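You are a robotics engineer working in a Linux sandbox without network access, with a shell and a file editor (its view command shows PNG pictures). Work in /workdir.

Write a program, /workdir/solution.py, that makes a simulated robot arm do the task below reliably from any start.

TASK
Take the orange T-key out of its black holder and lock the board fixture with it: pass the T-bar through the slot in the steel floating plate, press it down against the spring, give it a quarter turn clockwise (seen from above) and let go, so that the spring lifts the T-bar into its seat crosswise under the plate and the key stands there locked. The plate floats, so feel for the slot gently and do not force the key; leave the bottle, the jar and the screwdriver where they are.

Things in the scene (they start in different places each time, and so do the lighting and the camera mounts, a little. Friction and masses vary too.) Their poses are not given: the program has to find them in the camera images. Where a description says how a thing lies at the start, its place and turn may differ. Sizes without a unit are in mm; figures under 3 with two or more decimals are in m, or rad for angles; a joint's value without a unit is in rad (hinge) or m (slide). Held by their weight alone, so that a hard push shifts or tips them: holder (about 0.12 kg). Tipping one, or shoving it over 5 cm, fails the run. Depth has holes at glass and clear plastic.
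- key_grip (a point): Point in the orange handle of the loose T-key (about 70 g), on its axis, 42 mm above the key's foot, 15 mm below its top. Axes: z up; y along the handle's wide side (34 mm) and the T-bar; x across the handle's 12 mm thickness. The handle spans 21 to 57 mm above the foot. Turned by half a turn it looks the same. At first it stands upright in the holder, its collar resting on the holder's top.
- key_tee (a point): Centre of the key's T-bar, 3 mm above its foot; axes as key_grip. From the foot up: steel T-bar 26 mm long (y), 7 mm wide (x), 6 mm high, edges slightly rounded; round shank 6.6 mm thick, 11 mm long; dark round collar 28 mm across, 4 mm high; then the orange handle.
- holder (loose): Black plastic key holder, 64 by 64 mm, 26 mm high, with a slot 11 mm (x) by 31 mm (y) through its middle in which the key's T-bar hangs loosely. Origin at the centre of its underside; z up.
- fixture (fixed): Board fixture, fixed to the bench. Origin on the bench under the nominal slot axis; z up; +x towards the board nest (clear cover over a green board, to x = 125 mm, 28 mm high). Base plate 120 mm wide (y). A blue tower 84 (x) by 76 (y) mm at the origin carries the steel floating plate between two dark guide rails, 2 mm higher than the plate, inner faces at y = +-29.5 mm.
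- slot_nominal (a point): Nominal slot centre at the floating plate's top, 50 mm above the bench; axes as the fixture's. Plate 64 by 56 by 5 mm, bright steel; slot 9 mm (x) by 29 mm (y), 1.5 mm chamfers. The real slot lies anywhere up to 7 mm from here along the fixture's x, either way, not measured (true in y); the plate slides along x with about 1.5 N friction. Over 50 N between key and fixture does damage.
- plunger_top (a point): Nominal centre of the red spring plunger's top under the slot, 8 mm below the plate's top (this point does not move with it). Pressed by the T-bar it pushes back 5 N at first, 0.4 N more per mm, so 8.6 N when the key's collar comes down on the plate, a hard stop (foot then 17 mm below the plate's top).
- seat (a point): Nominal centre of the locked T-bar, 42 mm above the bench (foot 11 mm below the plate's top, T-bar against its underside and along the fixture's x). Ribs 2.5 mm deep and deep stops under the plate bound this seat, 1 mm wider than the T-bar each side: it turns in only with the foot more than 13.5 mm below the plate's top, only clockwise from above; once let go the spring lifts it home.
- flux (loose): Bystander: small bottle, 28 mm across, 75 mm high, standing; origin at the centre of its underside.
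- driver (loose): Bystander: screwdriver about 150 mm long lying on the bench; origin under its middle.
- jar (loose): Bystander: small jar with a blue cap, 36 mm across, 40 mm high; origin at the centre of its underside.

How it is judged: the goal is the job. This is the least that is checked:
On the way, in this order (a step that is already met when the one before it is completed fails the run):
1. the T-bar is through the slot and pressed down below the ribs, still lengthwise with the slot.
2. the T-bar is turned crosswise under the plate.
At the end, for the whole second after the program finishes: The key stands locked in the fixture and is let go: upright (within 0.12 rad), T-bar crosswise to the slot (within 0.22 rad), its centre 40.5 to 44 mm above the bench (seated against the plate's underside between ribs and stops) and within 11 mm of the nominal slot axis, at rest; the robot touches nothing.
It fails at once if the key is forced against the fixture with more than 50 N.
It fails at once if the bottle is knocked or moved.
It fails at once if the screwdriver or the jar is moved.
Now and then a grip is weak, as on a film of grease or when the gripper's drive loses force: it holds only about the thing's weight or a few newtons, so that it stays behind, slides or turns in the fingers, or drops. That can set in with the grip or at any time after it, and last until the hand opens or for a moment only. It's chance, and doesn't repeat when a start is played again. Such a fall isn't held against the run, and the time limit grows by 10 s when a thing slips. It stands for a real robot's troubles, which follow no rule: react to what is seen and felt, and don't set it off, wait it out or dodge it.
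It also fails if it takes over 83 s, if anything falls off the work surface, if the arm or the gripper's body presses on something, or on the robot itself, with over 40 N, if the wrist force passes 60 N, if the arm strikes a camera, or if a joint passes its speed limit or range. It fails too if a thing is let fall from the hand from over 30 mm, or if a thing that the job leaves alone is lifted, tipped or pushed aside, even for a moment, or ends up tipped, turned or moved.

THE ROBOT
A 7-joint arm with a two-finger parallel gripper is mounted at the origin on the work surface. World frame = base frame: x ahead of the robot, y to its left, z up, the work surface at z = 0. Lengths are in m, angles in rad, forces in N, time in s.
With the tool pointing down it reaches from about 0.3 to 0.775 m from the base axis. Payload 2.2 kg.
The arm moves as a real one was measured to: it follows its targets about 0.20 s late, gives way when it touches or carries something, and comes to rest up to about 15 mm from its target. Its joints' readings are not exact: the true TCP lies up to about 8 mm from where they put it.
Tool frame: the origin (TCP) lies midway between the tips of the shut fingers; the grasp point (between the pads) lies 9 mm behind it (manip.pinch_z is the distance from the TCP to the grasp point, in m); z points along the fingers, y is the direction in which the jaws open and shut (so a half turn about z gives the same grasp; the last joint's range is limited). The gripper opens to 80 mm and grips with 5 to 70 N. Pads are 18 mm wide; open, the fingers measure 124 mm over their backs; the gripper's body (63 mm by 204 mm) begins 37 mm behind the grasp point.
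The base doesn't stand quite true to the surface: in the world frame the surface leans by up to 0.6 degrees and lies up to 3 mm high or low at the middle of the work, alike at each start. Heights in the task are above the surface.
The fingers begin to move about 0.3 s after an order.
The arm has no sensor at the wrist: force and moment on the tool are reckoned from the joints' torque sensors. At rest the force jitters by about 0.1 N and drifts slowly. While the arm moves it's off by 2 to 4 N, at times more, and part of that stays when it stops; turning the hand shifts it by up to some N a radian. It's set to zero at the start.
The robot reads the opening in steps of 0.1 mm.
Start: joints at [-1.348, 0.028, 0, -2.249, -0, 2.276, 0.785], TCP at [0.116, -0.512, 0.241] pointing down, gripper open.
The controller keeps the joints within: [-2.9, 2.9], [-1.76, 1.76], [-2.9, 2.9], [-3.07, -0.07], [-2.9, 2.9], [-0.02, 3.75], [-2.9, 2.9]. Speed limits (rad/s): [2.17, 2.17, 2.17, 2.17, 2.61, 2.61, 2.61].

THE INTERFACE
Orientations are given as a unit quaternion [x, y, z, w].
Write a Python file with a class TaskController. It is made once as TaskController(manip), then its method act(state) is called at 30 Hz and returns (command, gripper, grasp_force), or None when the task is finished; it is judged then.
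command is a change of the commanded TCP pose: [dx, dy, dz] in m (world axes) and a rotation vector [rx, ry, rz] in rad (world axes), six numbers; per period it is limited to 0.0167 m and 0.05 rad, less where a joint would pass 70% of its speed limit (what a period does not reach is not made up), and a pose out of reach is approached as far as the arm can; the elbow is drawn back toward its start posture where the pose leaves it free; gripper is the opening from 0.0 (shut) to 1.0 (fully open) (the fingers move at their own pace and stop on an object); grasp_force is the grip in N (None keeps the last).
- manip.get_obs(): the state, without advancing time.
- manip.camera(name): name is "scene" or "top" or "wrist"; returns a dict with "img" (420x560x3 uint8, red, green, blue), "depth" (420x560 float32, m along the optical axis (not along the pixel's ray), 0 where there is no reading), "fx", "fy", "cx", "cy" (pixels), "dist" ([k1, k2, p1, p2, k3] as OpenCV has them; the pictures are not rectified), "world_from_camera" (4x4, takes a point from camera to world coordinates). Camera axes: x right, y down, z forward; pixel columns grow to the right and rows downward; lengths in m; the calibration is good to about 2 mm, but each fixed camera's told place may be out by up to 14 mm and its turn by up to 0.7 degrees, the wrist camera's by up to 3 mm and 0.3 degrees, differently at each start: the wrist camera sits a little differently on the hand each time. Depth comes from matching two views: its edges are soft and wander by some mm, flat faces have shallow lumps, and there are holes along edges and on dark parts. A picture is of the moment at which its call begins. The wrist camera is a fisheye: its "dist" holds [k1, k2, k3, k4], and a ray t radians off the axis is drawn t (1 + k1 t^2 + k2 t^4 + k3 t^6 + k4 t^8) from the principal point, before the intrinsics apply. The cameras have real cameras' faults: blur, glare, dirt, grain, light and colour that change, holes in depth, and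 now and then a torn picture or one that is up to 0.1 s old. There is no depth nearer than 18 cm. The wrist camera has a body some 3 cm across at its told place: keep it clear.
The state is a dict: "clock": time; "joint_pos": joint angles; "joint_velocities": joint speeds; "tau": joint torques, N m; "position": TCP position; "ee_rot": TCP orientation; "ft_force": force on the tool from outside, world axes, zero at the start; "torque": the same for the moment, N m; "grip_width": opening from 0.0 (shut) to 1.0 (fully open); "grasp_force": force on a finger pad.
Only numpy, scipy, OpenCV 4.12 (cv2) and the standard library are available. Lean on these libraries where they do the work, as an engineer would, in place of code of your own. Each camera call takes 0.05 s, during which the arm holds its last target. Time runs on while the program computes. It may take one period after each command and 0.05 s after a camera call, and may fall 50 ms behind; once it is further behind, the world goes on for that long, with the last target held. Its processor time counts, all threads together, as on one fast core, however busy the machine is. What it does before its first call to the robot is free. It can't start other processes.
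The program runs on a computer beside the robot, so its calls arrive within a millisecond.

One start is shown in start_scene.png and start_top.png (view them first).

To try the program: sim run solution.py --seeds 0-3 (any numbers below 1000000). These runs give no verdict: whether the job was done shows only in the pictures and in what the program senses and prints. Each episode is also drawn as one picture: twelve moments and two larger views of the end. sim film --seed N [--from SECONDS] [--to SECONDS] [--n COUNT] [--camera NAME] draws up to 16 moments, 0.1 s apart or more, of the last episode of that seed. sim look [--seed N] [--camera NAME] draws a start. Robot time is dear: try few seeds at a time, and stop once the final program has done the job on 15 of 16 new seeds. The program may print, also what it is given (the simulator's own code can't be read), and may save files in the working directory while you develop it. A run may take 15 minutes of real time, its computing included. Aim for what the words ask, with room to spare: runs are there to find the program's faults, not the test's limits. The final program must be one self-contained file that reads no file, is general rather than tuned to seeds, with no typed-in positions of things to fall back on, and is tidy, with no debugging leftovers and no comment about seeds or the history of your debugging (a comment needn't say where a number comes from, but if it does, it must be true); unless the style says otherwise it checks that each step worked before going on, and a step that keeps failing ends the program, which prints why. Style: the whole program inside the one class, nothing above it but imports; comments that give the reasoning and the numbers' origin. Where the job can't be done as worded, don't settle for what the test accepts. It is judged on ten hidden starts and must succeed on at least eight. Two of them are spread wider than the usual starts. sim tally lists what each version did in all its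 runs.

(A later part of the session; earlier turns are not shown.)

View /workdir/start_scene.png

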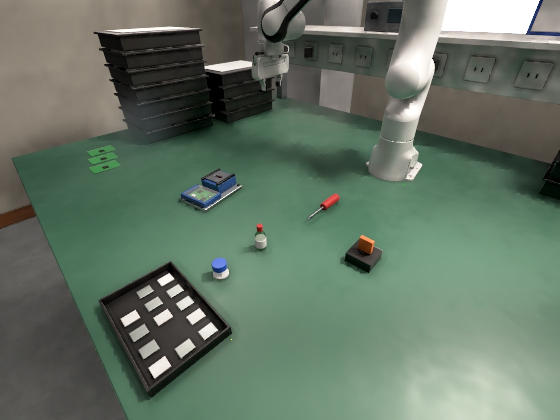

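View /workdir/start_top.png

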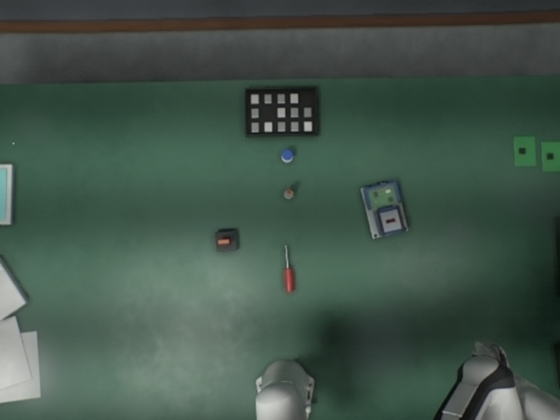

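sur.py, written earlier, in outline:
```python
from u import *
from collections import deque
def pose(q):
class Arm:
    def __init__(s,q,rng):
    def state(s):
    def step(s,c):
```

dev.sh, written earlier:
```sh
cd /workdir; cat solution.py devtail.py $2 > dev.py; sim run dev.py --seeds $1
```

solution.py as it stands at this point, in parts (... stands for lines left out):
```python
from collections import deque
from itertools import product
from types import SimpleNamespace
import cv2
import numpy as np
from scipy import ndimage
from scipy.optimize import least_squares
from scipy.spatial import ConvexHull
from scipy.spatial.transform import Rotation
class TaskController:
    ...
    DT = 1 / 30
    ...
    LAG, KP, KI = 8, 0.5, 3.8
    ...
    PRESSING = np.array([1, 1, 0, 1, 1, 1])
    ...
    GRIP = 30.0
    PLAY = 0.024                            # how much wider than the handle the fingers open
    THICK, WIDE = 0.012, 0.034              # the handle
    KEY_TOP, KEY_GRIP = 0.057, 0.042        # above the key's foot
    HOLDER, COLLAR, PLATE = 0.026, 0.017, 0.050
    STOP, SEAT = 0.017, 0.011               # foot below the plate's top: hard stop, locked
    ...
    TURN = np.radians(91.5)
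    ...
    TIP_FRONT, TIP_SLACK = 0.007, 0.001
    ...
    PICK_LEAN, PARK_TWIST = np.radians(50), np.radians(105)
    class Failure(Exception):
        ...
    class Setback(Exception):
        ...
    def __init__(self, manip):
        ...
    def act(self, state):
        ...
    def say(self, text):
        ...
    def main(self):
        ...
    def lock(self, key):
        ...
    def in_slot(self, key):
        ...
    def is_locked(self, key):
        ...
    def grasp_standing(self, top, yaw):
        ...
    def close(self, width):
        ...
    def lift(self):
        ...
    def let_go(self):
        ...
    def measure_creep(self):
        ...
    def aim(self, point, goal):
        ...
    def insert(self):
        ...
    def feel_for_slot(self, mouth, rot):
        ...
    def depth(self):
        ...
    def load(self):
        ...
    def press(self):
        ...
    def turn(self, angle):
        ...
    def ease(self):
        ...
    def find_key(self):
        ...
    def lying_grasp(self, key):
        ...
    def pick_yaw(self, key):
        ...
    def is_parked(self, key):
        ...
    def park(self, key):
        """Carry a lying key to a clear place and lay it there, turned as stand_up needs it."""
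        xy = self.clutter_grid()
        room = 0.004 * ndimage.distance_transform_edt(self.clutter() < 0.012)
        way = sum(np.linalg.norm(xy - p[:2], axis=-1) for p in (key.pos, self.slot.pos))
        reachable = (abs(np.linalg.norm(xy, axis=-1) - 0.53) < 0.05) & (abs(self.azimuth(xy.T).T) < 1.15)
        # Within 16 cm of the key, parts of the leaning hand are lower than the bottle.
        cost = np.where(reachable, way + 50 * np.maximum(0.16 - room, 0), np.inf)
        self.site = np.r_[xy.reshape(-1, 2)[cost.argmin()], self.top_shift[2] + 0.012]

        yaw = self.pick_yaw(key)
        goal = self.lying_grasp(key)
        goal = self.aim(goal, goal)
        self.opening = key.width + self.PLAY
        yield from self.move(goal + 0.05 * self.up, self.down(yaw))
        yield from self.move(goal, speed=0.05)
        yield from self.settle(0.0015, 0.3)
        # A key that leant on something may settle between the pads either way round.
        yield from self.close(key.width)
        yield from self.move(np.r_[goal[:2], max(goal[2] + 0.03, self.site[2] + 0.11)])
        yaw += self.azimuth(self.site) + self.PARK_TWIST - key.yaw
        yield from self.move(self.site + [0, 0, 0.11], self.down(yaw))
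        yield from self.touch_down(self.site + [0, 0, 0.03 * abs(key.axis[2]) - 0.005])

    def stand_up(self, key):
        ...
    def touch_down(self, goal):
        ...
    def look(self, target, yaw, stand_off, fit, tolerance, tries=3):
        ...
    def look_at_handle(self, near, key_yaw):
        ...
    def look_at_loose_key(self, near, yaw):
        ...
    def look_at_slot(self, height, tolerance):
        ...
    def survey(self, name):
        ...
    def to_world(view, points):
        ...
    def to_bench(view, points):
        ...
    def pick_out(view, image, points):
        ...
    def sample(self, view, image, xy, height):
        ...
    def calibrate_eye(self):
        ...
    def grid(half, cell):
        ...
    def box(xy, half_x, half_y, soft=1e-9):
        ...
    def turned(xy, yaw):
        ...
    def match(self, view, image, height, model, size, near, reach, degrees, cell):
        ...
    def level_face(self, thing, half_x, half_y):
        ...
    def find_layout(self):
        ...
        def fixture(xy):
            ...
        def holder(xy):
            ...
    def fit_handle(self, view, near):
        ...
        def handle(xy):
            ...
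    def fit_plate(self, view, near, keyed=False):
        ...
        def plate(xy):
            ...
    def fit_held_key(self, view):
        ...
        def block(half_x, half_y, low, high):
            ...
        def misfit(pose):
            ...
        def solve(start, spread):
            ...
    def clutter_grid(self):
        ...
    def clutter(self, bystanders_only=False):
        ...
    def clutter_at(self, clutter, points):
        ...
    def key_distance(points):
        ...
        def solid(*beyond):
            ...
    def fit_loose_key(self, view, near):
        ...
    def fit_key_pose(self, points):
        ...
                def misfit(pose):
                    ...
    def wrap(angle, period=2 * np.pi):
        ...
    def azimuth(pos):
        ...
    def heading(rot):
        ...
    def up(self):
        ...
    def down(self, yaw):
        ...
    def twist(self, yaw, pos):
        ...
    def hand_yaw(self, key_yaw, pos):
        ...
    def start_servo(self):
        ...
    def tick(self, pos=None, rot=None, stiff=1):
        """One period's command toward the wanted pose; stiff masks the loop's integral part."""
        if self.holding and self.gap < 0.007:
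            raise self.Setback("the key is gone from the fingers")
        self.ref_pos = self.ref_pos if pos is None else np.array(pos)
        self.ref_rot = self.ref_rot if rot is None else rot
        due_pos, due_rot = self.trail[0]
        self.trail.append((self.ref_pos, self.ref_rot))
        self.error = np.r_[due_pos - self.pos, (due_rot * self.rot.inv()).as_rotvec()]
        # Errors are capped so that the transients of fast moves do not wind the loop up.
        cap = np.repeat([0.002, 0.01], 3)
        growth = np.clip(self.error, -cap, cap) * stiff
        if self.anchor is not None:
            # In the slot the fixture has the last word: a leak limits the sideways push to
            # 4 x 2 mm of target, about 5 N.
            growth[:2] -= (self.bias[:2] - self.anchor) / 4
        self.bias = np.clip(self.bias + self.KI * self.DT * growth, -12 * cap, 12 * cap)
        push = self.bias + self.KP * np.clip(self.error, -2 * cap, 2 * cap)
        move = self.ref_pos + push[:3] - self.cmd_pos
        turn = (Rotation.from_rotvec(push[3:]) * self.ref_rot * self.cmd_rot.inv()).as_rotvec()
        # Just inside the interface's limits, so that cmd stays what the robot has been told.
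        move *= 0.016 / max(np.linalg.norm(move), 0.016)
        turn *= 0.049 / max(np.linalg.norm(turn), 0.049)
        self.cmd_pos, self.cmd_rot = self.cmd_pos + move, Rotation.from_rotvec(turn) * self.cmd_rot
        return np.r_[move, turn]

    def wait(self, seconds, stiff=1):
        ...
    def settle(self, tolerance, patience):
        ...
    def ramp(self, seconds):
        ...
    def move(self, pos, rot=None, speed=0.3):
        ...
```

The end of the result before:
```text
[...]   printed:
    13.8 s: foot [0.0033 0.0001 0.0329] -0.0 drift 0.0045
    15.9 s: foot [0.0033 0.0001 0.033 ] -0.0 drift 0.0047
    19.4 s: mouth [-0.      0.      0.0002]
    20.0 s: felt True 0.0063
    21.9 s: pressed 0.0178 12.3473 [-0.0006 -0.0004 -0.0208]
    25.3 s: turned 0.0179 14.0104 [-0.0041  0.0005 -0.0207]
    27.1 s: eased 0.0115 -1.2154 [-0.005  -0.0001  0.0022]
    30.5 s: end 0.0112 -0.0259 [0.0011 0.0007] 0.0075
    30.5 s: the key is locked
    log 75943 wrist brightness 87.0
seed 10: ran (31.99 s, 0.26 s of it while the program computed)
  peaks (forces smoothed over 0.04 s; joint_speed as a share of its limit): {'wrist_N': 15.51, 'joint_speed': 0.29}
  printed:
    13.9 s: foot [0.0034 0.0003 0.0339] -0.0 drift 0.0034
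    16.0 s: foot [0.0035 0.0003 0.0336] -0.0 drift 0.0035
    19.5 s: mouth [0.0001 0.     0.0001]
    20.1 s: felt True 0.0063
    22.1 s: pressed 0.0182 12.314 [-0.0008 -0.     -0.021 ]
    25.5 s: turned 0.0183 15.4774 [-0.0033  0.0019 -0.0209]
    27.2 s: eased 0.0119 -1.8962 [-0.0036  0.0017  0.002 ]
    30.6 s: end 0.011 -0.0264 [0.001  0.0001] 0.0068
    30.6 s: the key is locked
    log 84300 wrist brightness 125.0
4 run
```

```bash
cd /workdir; python3 - <<'E'
s=open('solution.py').read()
s=s.replace('''            # In the slot the fixture has the last word: a leak limits the sideways push to
            # 4 x 2 mm of target, about 5 N.
            growth[:2] -= (self.bias[:2] - self.anchor) / 4
''','''            # Along the slot the fixture has the last word: a leak limits the push to 4 x 2 mm
            # of target, about 5 N. Across it the plate floats, and the hand must hold its place.
            along = np.array([-np.sin(self.slot.yaw), np.cos(self.slot.yaw)])
            growth[:2] -= along * (along @ (self.bias[:2] - self.anchor)) / 4
''')
open('solution.py','w').write(s)
E
cat > drop.py <<'E'
_B2=TaskController
class TaskController(_B2):
    DELAY=2.8
    def act(s,st):
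        r=super().act(st)
        if s.holding and not hasattr(s,'_t'): s._t=st['clock']
        if r and hasattr(s,'_t') and 0<st['clock']-s._t-s.DELAY<.25: return r[0],.4,r[2]
        return r
E
bash dev.sh 8 drop.py
```

```text
seed 8: stopped at 14.47 s: the program stopped with an error, or used up its computing time (14.47 s, 0.13 s of it while the program computed)
  peaks (forces smoothed over 0.04 s; joint_speed as a share of its limit): {'wrist_N': 1.72, 'joint_speed': 0.43}
  printed:
    Traceback (most recent call last):
      File "/workdir/dev.py", line 940, in act
        r=super().act(st)
      File "/workdir/dev.py", line 911, in act
        r=super().act(st)
      File "/workdir/dev.py", line 79, in act
        return next(self.script), self.opening / 0.080, self.GRIP
               ~~~~^^^^^^^^^^^^^
      File "/workdir/dev.py", line 118, in main
        key = yield from self.find_key()
              ^^^^^^^^^^^^^^^^^^^^^^^^^^
      File "/workdir/dev.py", line 324, in find_key
        key = yield from self.look(np.r_[place[:2], 0], self.heading(self.ref_rot), [-0.03, 0, 0.30],
              ^^^^^^^^^^^^^^^^^^^^^^^^^^^^^^^^^^^^^^^^^^^^^^^^^^^^^^^^^^^^^^^^^^^^^^^^^^^^^^^^^^^^^^^
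      File "/workdir/dev.py", line 432, in look
        thing = fit(view, target)
      File "/workdir/dev.py", line 920, in fit_loose_key
        k=super().fit_loose_key(v,n); s.p('loose',k and {a:np.round(b,3) for a,b in vars(k).items() if a in('upright','pos','yaw','axis','width')}); return k
                                                           ~~~~~~~~^^^^^
    numpy._core._exceptions._UFuncOutputCastingError: Cannot cast ufunc 'multiply' output from dtype('float64') to dtype('bool') with casting rule 'same_kind'
    12.1 s: the key is gone from the fingers
    log 48044 wrist brightness 60.0
seed 8 drawn, picture: /workdir/pics/film_33_8.png
1 run
```

```bash
cd /workdir; sed -i 's/np.round(b,3) for a,b/np.round(b*1.,3).tolist() for a,b/' devtail.py; bash dev.sh 8 drop.py
```

```text
seed 8: stopped at 77.93 s: the program stopped with an error, or used up its computing time (77.93 s, 1.23 s of it while the program computed)
  peaks (forces smoothed over 0.04 s; joint_speed as a share of its limit): {'wrist_N': 15.71, 'joint_speed': 0.55}
  printed:
    Traceback (most recent call last):
      File "/workdir/dev.py", line 940, in act
        r=super().act(st)
      File "/workdir/dev.py", line 917, in act
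        _pk.dump((s._log,s._pics),open(f'/workdir/d/r{k}.pkl','wb'));print('log',k,'wrist brightness',s._pics[0][2]['img'].mean().round())
        ~~~~~~~~^^^^^^^^^^^^^^^^^^^^^^^^^^^^^^^^^^^^^^^^^^^^^^^^^^^^
    OSError: [Errno 27] File too large
    8.4 s: the grip is weak, gripping again
    13.6 s: the key is gone from the fingers
    15.7 s: loose {'upright': 0.0, 'pos': [0.527, -0.338, 0.021], 'yaw': -1.975, 'axis': [0.388, 0.896, -0.215], 'width': 0.034}
    21.4 s: loose {'upright': 0.0, 'pos': [0.519, -0.34, 0.017], 'yaw': -2.031, 'axis': [0.435, 0.872, -0.224], 'width': 0.034}
    33.8 s: touched [ 0.0022 -0.0022 -0.0132] [-0.82  0.63  0.06 -2.08 -0.1   2.73 -0.98]
    37.0 s: loose {'upright': 0.0, 'pos': [0.423, -0.403, 0.017], 'yaw': 1.131, 'axis': [-0.414, -0.889, -0.197], 'width': 0.034}
    41.2 s: touched [ 0.0004 -0.0004 -0.0045] [-1.22  0.89  0.3  -1.67  0.54  2.   -1.7 ]
    47.5 s: touched [ 0.0015 -0.0019 -0.002 ] [-0.01  0.75 -0.59 -2.04 -1.01  2.48  0.09]
    61.4 s: foot [-0.0025  0.0004  0.0336] -0.0 drift -0.0043
    63.5 s: foot [-0.0024  0.0006  0.0332] -0.0 drift -0.0045
    67.1 s: mouth [0.0001 0.0001 0.0002]
    67.6 s: felt True 0.0063
    69.4 s: pressed 0.0164 12.505 [-0.0008  0.0005 -0.0192]
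    72.8 s: turned 0.0165 12.6537 [-0.0006  0.0015 -0.0191]
    74.5 s: eased 0.0102 -3.0667 [-0.0003  0.0014  0.0026]
    77.9 s: end 0.011 -0.0349 [0.     0.0007] -0.0045
    77.9 s: the key is locked
seed 8 drawn, picture: /workdir/pics/film_34_8.png
1 run
```

```bash
cd /workdir; sim film --seed 8 --from 30 --to 58 --n 16 --camera scene; du -sh d; rm -f d/r48044.pkl
```

```text
picture: /workdir/pics/part_0_8.png
745M	d
```

View /workdir/pics/part_0_8.png

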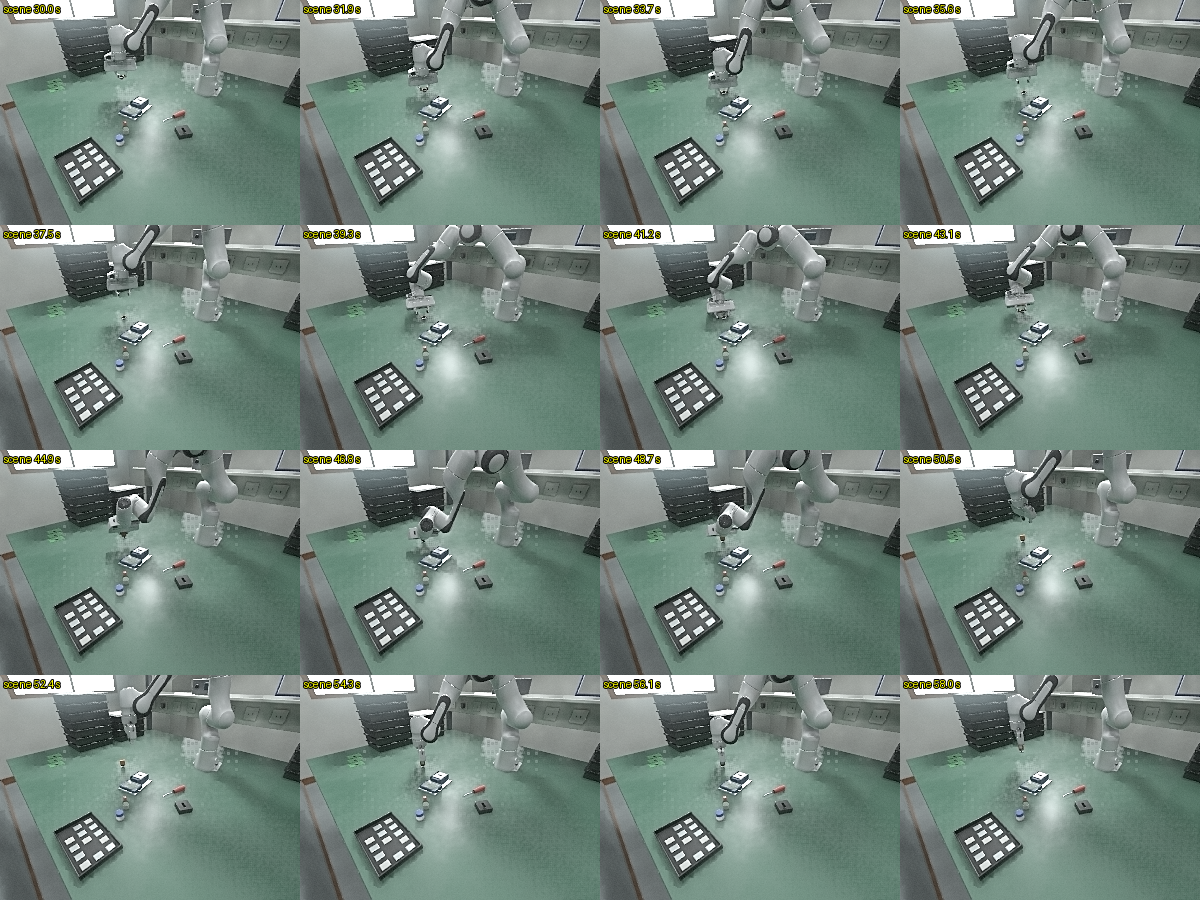

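```bash
cd /workdir; rm -f d/r*.pkl; sed -i "s/_pk.dump((s._log,s._pics)/_pk.dump((s._log,[(n,t,{**d,'img':None} if n=='top' else d,st) for n,t,d,st in s._pics[:36]])/" devtail.py
sed -i 's/self.site + \[0, 0, 0.03 \* abs(key.axis\[2\]) - 0.005\]/self.site + [0, 0, 0.03 * abs(key.axis[2]) - 0.013]/' solution.py
for p in "11 0.9" "12 6.0" "13 8.6"; do set -- $p; sed -i "s/DELAY=.*/DELAY=$2/" drop.py; bash dev.sh $1 drop.py; done
```

```text
seed 11: stopped at 93.01 s: out of time (93.01 s, 3.03 s of it while the program computed)
  peaks (forces smoothed over 0.04 s; joint_speed as a share of its limit): {'wrist_N': 14.37, 'joint_speed': 0.71}
  printed:
    12.0 s: the key is gone from the fingers
    18.0 s: loose {'upright': 0.0, 'pos': [0.326, 0.354, 0.014], 'yaw': -1.067, 'axis': [-0.467, 0.855, -0.225], 'width': 0.034}
    20.7 s: loose {'upright': 0.0, 'pos': [0.322, 0.357, 0.016], 'yaw': -1.027, 'axis': [-0.502, 0.839, -0.209], 'width': 0.034}
    32.0 s: touched [ 0.0016  0.0031 -0.0065] [ 1.13  0.48 -0.03 -2.41 -0.01  2.91  2.11]
    35.2 s: loose {'upright': 0.0, 'pos': [0.226, 0.437, 0.016], 'yaw': 2.973, 'axis': [0.965, -0.162, -0.205], 'width': 0.034}
    42.2 s: touched [ 0.0004  0.0003 -0.0047] [-0.08  0.99  0.88 -2.18  0.04  2.44 -1.34]
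    48.8 s: touched [ 0.0003  0.0036 -0.0051] [ 2.25  0.8  -0.91 -2.54  0.06  3.24 -0.57]
    56.3 s: loose {'upright': 0.0, 'pos': [0.275, 0.436, 0.017], 'yaw': 3.107, 'axis': [0.98, -0.035, -0.195], 'width': 0.034}
    58.5 s: loose {'upright': 0.0, 'pos': [0.276, 0.435, 0.016], 'yaw': 3.093, 'axis': [0.98, -0.049, -0.195], 'width': 0.034}
    68.1 s: touched [ 0.0012  0.0018 -0.0004] [ 1.05  0.47  0.05 -2.39  0.22  2.84 -1.22]
    71.3 s: loose {'upright': 0.0, 'pos': [0.22, 0.436, 0.016], 'yaw': 2.945, 'axis': [0.962, -0.187, -0.201], 'width': 0.034}
    75.5 s: touched [ 0.0005  0.0007 -0.0022] [ 0.54  0.75  0.29 -2.01  0.72  2.03 -1.81]
    81.8 s: touched [ 0.0024  0.0017 -0.0016] [ 2.21  0.69 -0.94 -2.46 -0.62  2.95 -0.08]
    89.3 s: loose {'upright': 0.0, 'pos': [0.28, 0.431, 0.019], 'yaw': 2.997, 'axis': [0.97, -0.139, -0.198], 'width': 0.034}
    91.5 s: loose {'upright': 0.0, 'pos': [0.282, 0.429, 0.018], 'yaw': 3.02, 'axis': [0.974, -0.118, -0.194], 'width': 0.034}
seed 11 drawn, picture: /workdir/pics/film_35_11.png
1 run
seed 12: ran (72.88 s, 1.55 s of it while the program computed)
  peaks (forces smoothed over 0.04 s; joint_speed as a share of its limit): {'wrist_N': 19.78, 'joint_speed': 0.7}
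  printed:
    12.9 s: foot [-0.     -0.0001  0.0333] -0.0 drift -0.0032
    15.0 s: foot [-0.     -0.0001  0.0333] -0.0 drift -0.0033
    15.2 s: the key is gone from the fingers
    17.7 s: loose {'upright': 0.0, 'pos': [0.272, 0.158, 0.013], 'yaw': 2.955, 'axis': [0.963, -0.181, -0.198], 'width': 0.034}
    21.2 s: loose {'upright': 0.0, 'pos': [0.266, 0.159, 0.015], 'yaw': 2.893, 'axis': [0.951, -0.241, -0.194], 'width': 0.034}
    30.9 s: touched [ 0.001   0.0013 -0.0025] [ 0.99  0.47  0.01 -2.41 -0.09  2.89 -0.97]
    34.1 s: loose {'upright': 0.0, 'pos': [0.258, 0.414, 0.015], 'yaw': 2.871, 'axis': [0.944, -0.259, -0.205], 'width': 0.034}
    38.4 s: touched [ 0.0002  0.0006 -0.0038] [ 0.53  0.69  0.26 -2.06  0.68  2.12 -1.87]
    44.6 s: touched [ 0.0012  0.0013 -0.0011] [ 1.69  0.55 -0.43 -2.31 -1.21  2.37  0.33]
    57.3 s: foot [-0.003   0.0003  0.034 ] -0.0 drift -0.0033
    60.8 s: mouth [-0.0001  0.0001  0.    ]
    61.4 s: felt True 0.0063
    63.1 s: pressed 0.017 13.3537 [-0.0006 -0.0005 -0.0168]
    66.5 s: turned 0.0171 20.2718 [-0.0012  0.0005 -0.0167]
    68.0 s: eased 0.0108 0.8829 [ 0.001  -0.0001  0.0023]
    71.5 s: end 0.011 -0.0177 [-0.0014  0.0007] -0.0028
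    71.5 s: the key is locked
    log 47355 wrist brightness 0.0
seed 12 drawn, picture: /workdir/pics/film_36_12.png
1 run
seed 13: ran (42.94 s, 0.21 s of it while the program computed)
  peaks (forces smoothed over 0.04 s; joint_speed as a share of its limit): {'wrist_N': 15.63, 'joint_speed': 0.29}
  printed:
    12.7 s: foot [-0.0001 -0.0004  0.0335] -0.0 drift -0.0009
    14.7 s: foot [-0.0001 -0.0004  0.0333] -0.0 drift -0.0012
    18.3 s: felt False -0.003
    18.3 s: the T-bar missed the slot
    20.7 s: the key has slipped in the fingers
    20.7 s: foot [-0.0023 -0.0003  0.0515] 0.0071 drift -0.0002
    24.1 s: mouth [-0.      0.     -0.0002]
    25.1 s: felt False 0.0037
    25.1 s: the T-bar missed the slot
    27.5 s: foot [-0.0022 -0.0003  0.0511] 0.0071 drift -0.0
    30.8 s: mouth [-0.      0.      0.0001]
    31.4 s: felt True 0.0063
    33.3 s: pressed 0.0202 12.3733 [-0.0003 -0.0001 -0.0172]
    36.7 s: turned 0.0205 13.0061 [-0.0008 -0.0007 -0.0169]
    38.2 s: eased 0.0141 -3.2604 [-0.0004 -0.001   0.0007]
    41.6 s: end 0.0112 -0.0394 [-0.0005  0.0006] 0.0017
    41.6 s: the key is locked
    log 5394 wrist brightness 81.0
seed 13 drawn, picture: /workdir/pics/film_37_13.png
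1 run
```

```bash
cd /workdir; export OMP_NUM_THREADS=1; cat > kin.py <<'E'
from sur import *
from multiprocessing import Pool
LIM=np.array([2.17]*4+[2.61]*3)
def run(a):
    tpre,t0,t1,r,az,g=a
    p=np.array([r*np.cos(az),r*np.sin(az),.05]);D=lambda t:Rot.from_euler('xz',[np.pi,az+np.radians(t)]);q=ik(p,D(90));vm=0;out=[]
    def seg(A,B,T=None):
        A,B=np.array(A),np.array(B);T=T or max(np.radians(np.hypot(B[0]-A[0],1.2*(B[1]-A[1])))/.85,1.2);s=np.linspace(0,1,int(T*30))[:,None];return list(A+(B-A)*s*s*(3-2*s))
    segs=[seg((90,0),(tpre,0))+seg((tpre,0),(tpre,0),6),seg((tpre,0),(t0,50))+seg((t0,50),(t0,50),3.5),seg((t0,50),(t1,-52))+seg((t1,-52),(t1,-52),3.5),seg((t1,-52),(t1-85,0)),]
    V=[]
    for S in segs:
      vm=0
      for t,a in S:
        R=D(t)*Rot.from_rotvec([0,np.radians(a),0]);q0=q.copy()
        for k in range(2):
          x,B=pose(q);J=jac(q,x);Ji=np.linalg.pinv(J);q=q+Ji@np.r_[p-x,(R*B.inv()).as_rotvec()]+(k==0)*g*(np.eye(7)-Ji@J)@(np.eye(7)[2]*-q[2])
        vm=max(vm,(abs(q-q0)*30/LIM).max())
      V.append(vm);out.append(q)
    return np.array(V),out
if __name__=='__main__':
  for g in (.02,.033): print(g,[o.round(2) for o in run((105,105,105,.487,1.01,g))[1]],run((105,105,105,.487,1.01,g))[0])
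  with Pool(4) as P:
    for t0,t1 in((105,105),(90,90),(105,75),(120,60),(120,80),(135,60),(135,45),(100,60)):
      for r in(.48,.58):
        R=P.map(run,[(tp,t0,t1,r,0.5,.033) for tp in(t0,t0-180)]);print(t0,t1,r,np.max([x[0][1:] for x in R],0).round(2),R[1][1][1].round(1),R[1][1][2].round(1))
E
python3 kin.py
```

```text
0.02 [array([ 0.64,  0.38,  0.32, -2.42, -0.33,  2.76, -0.81]), array([ 0.43,  0.61,  0.34, -2.09,  0.63,  2.08, -1.79]), array([ 1.63,  0.5 , -0.37, -2.31, -1.17,  2.33,  0.28]), array([ 1.07,  0.36, -0.06, -2.43,  0.06,  2.78,  0.4 ])] [0.14365881 0.4687404  0.76222344 0.35645611]
0.033 [array([ 0.83,  0.36,  0.16, -2.43, -0.16,  2.78, -0.93]), array([ 0.66,  0.58,  0.11, -2.08,  0.76,  2.01, -1.87]), array([ 1.67,  0.51, -0.41, -2.32, -1.16,  2.35,  0.27]), array([ 1.05,  0.36, -0.04, -2.43,  0.04,  2.78,  0.41])] [0.16117632 0.48580343 0.76337495 0.34948856]
105 105 0.48 [0.49 0.79 0.35] [ 0.2  1.1 -0.1 -1.4 -2.4  4.5  1.3] [ 1.3  1.  -0.4 -1.8 -3.9  3.9  3.3]
105 105 0.58 [0.88 0.55 0.33] [-0.2  0.9  0.6 -1.8  0.3  2.1 -1.5] [ 0.8  0.6 -0.1 -2.  -1.2  2.2  0.2]
90 90 0.48 [0.87 0.73 0.3 ] [ 0.2  1.  -0.1 -1.7 -2.1  4.3  1.2] [ 1.1  1.1 -0.3 -1.6 -3.8  4.2  3.3]
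90 90 0.58 [9.40000e-01 5.10000e-01 2.30718e+03] [ 0.2  1.4 -0.  -0.9 -2.3  4.5  1.7] [ 0.9  1.4 -0.1 -0.8 -3.9  4.5  3. ]
105 75 0.48 [0.49 0.81 0.29] [ 0.2  1.1 -0.1 -1.4 -2.4  4.5  1.3] [ 1.   1.2 -0.2 -1.4 -3.7  4.4  3.3]
105 75 0.58 [0.88 0.6  0.31] [-0.2  0.9  0.6 -1.8  0.3  2.1 -1.5] [ 0.8  0.8 -0.1 -1.7 -0.7  1.9  0.2]
120 60 0.48 [2.33 0.86 0.33] [-0.4  0.8  0.7 -2.   0.2  2.  -1.6] [ 0.8  0.7 -0.1 -1.9 -0.6  1.8  0.4]
120 60 0.58 [0.69 0.66 0.35] [ 0.   0.9  0.3 -1.6  0.4  1.8 -1.7] [ 0.8  0.9 -0.1 -1.5 -0.6  1.7  0.2]
120 80 0.48 [2.33 0.85 0.29] [-0.4  0.8  0.7 -2.   0.2  2.  -1.6] [ 0.8  0.6 -0.1 -2.1 -0.9  2.   0.3]
120 80 0.58 [0.69 0.63 0.3 ] [ 0.   0.9  0.3 -1.6  0.4  1.8 -1.7] [ 0.8  0.8 -0.1 -1.8 -0.8  1.9  0.1]
135 60 0.48 [0.82 0.86 0.33] [-0.   0.7  0.4 -1.9  0.2  1.8 -1.9] [ 0.8  0.7 -0.1 -2.  -0.6  1.8  0.4]
135 60 0.58 [0.59 0.66 0.35] [ 0.2  1.   0.2 -1.4  0.3  1.6 -1.8] [ 0.8  0.9 -0.1 -1.5 -0.6  1.7  0.2]
135 45 0.48 [0.82 0.86 0.35] [-0.   0.7  0.4 -1.9  0.2  1.8 -1.9] [ 0.8  0.7 -0.1 -1.8 -0.4  1.7  0.4]
135 45 0.58 [0.59 0.67 0.38] [ 0.2  1.   0.2 -1.4  0.3  1.6 -1.8] [ 0.7  1.  -0.1 -1.3 -0.4  1.5  0.3]
100 60 0.48 [0.53 0.84 0.34] [ 0.2  1.1 -0.1 -1.5 -2.3  4.4  1.3] [ 0.8  1.3 -0.1 -1.1 -3.6  4.6  3.4]
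100 60 0.58 [1.04 0.63 0.35] [-0.4  0.9  0.7 -1.8  0.3  2.2 -1.4] [ 0.8  0.9 -0.1 -1.5 -0.6  1.7  0.2]
```

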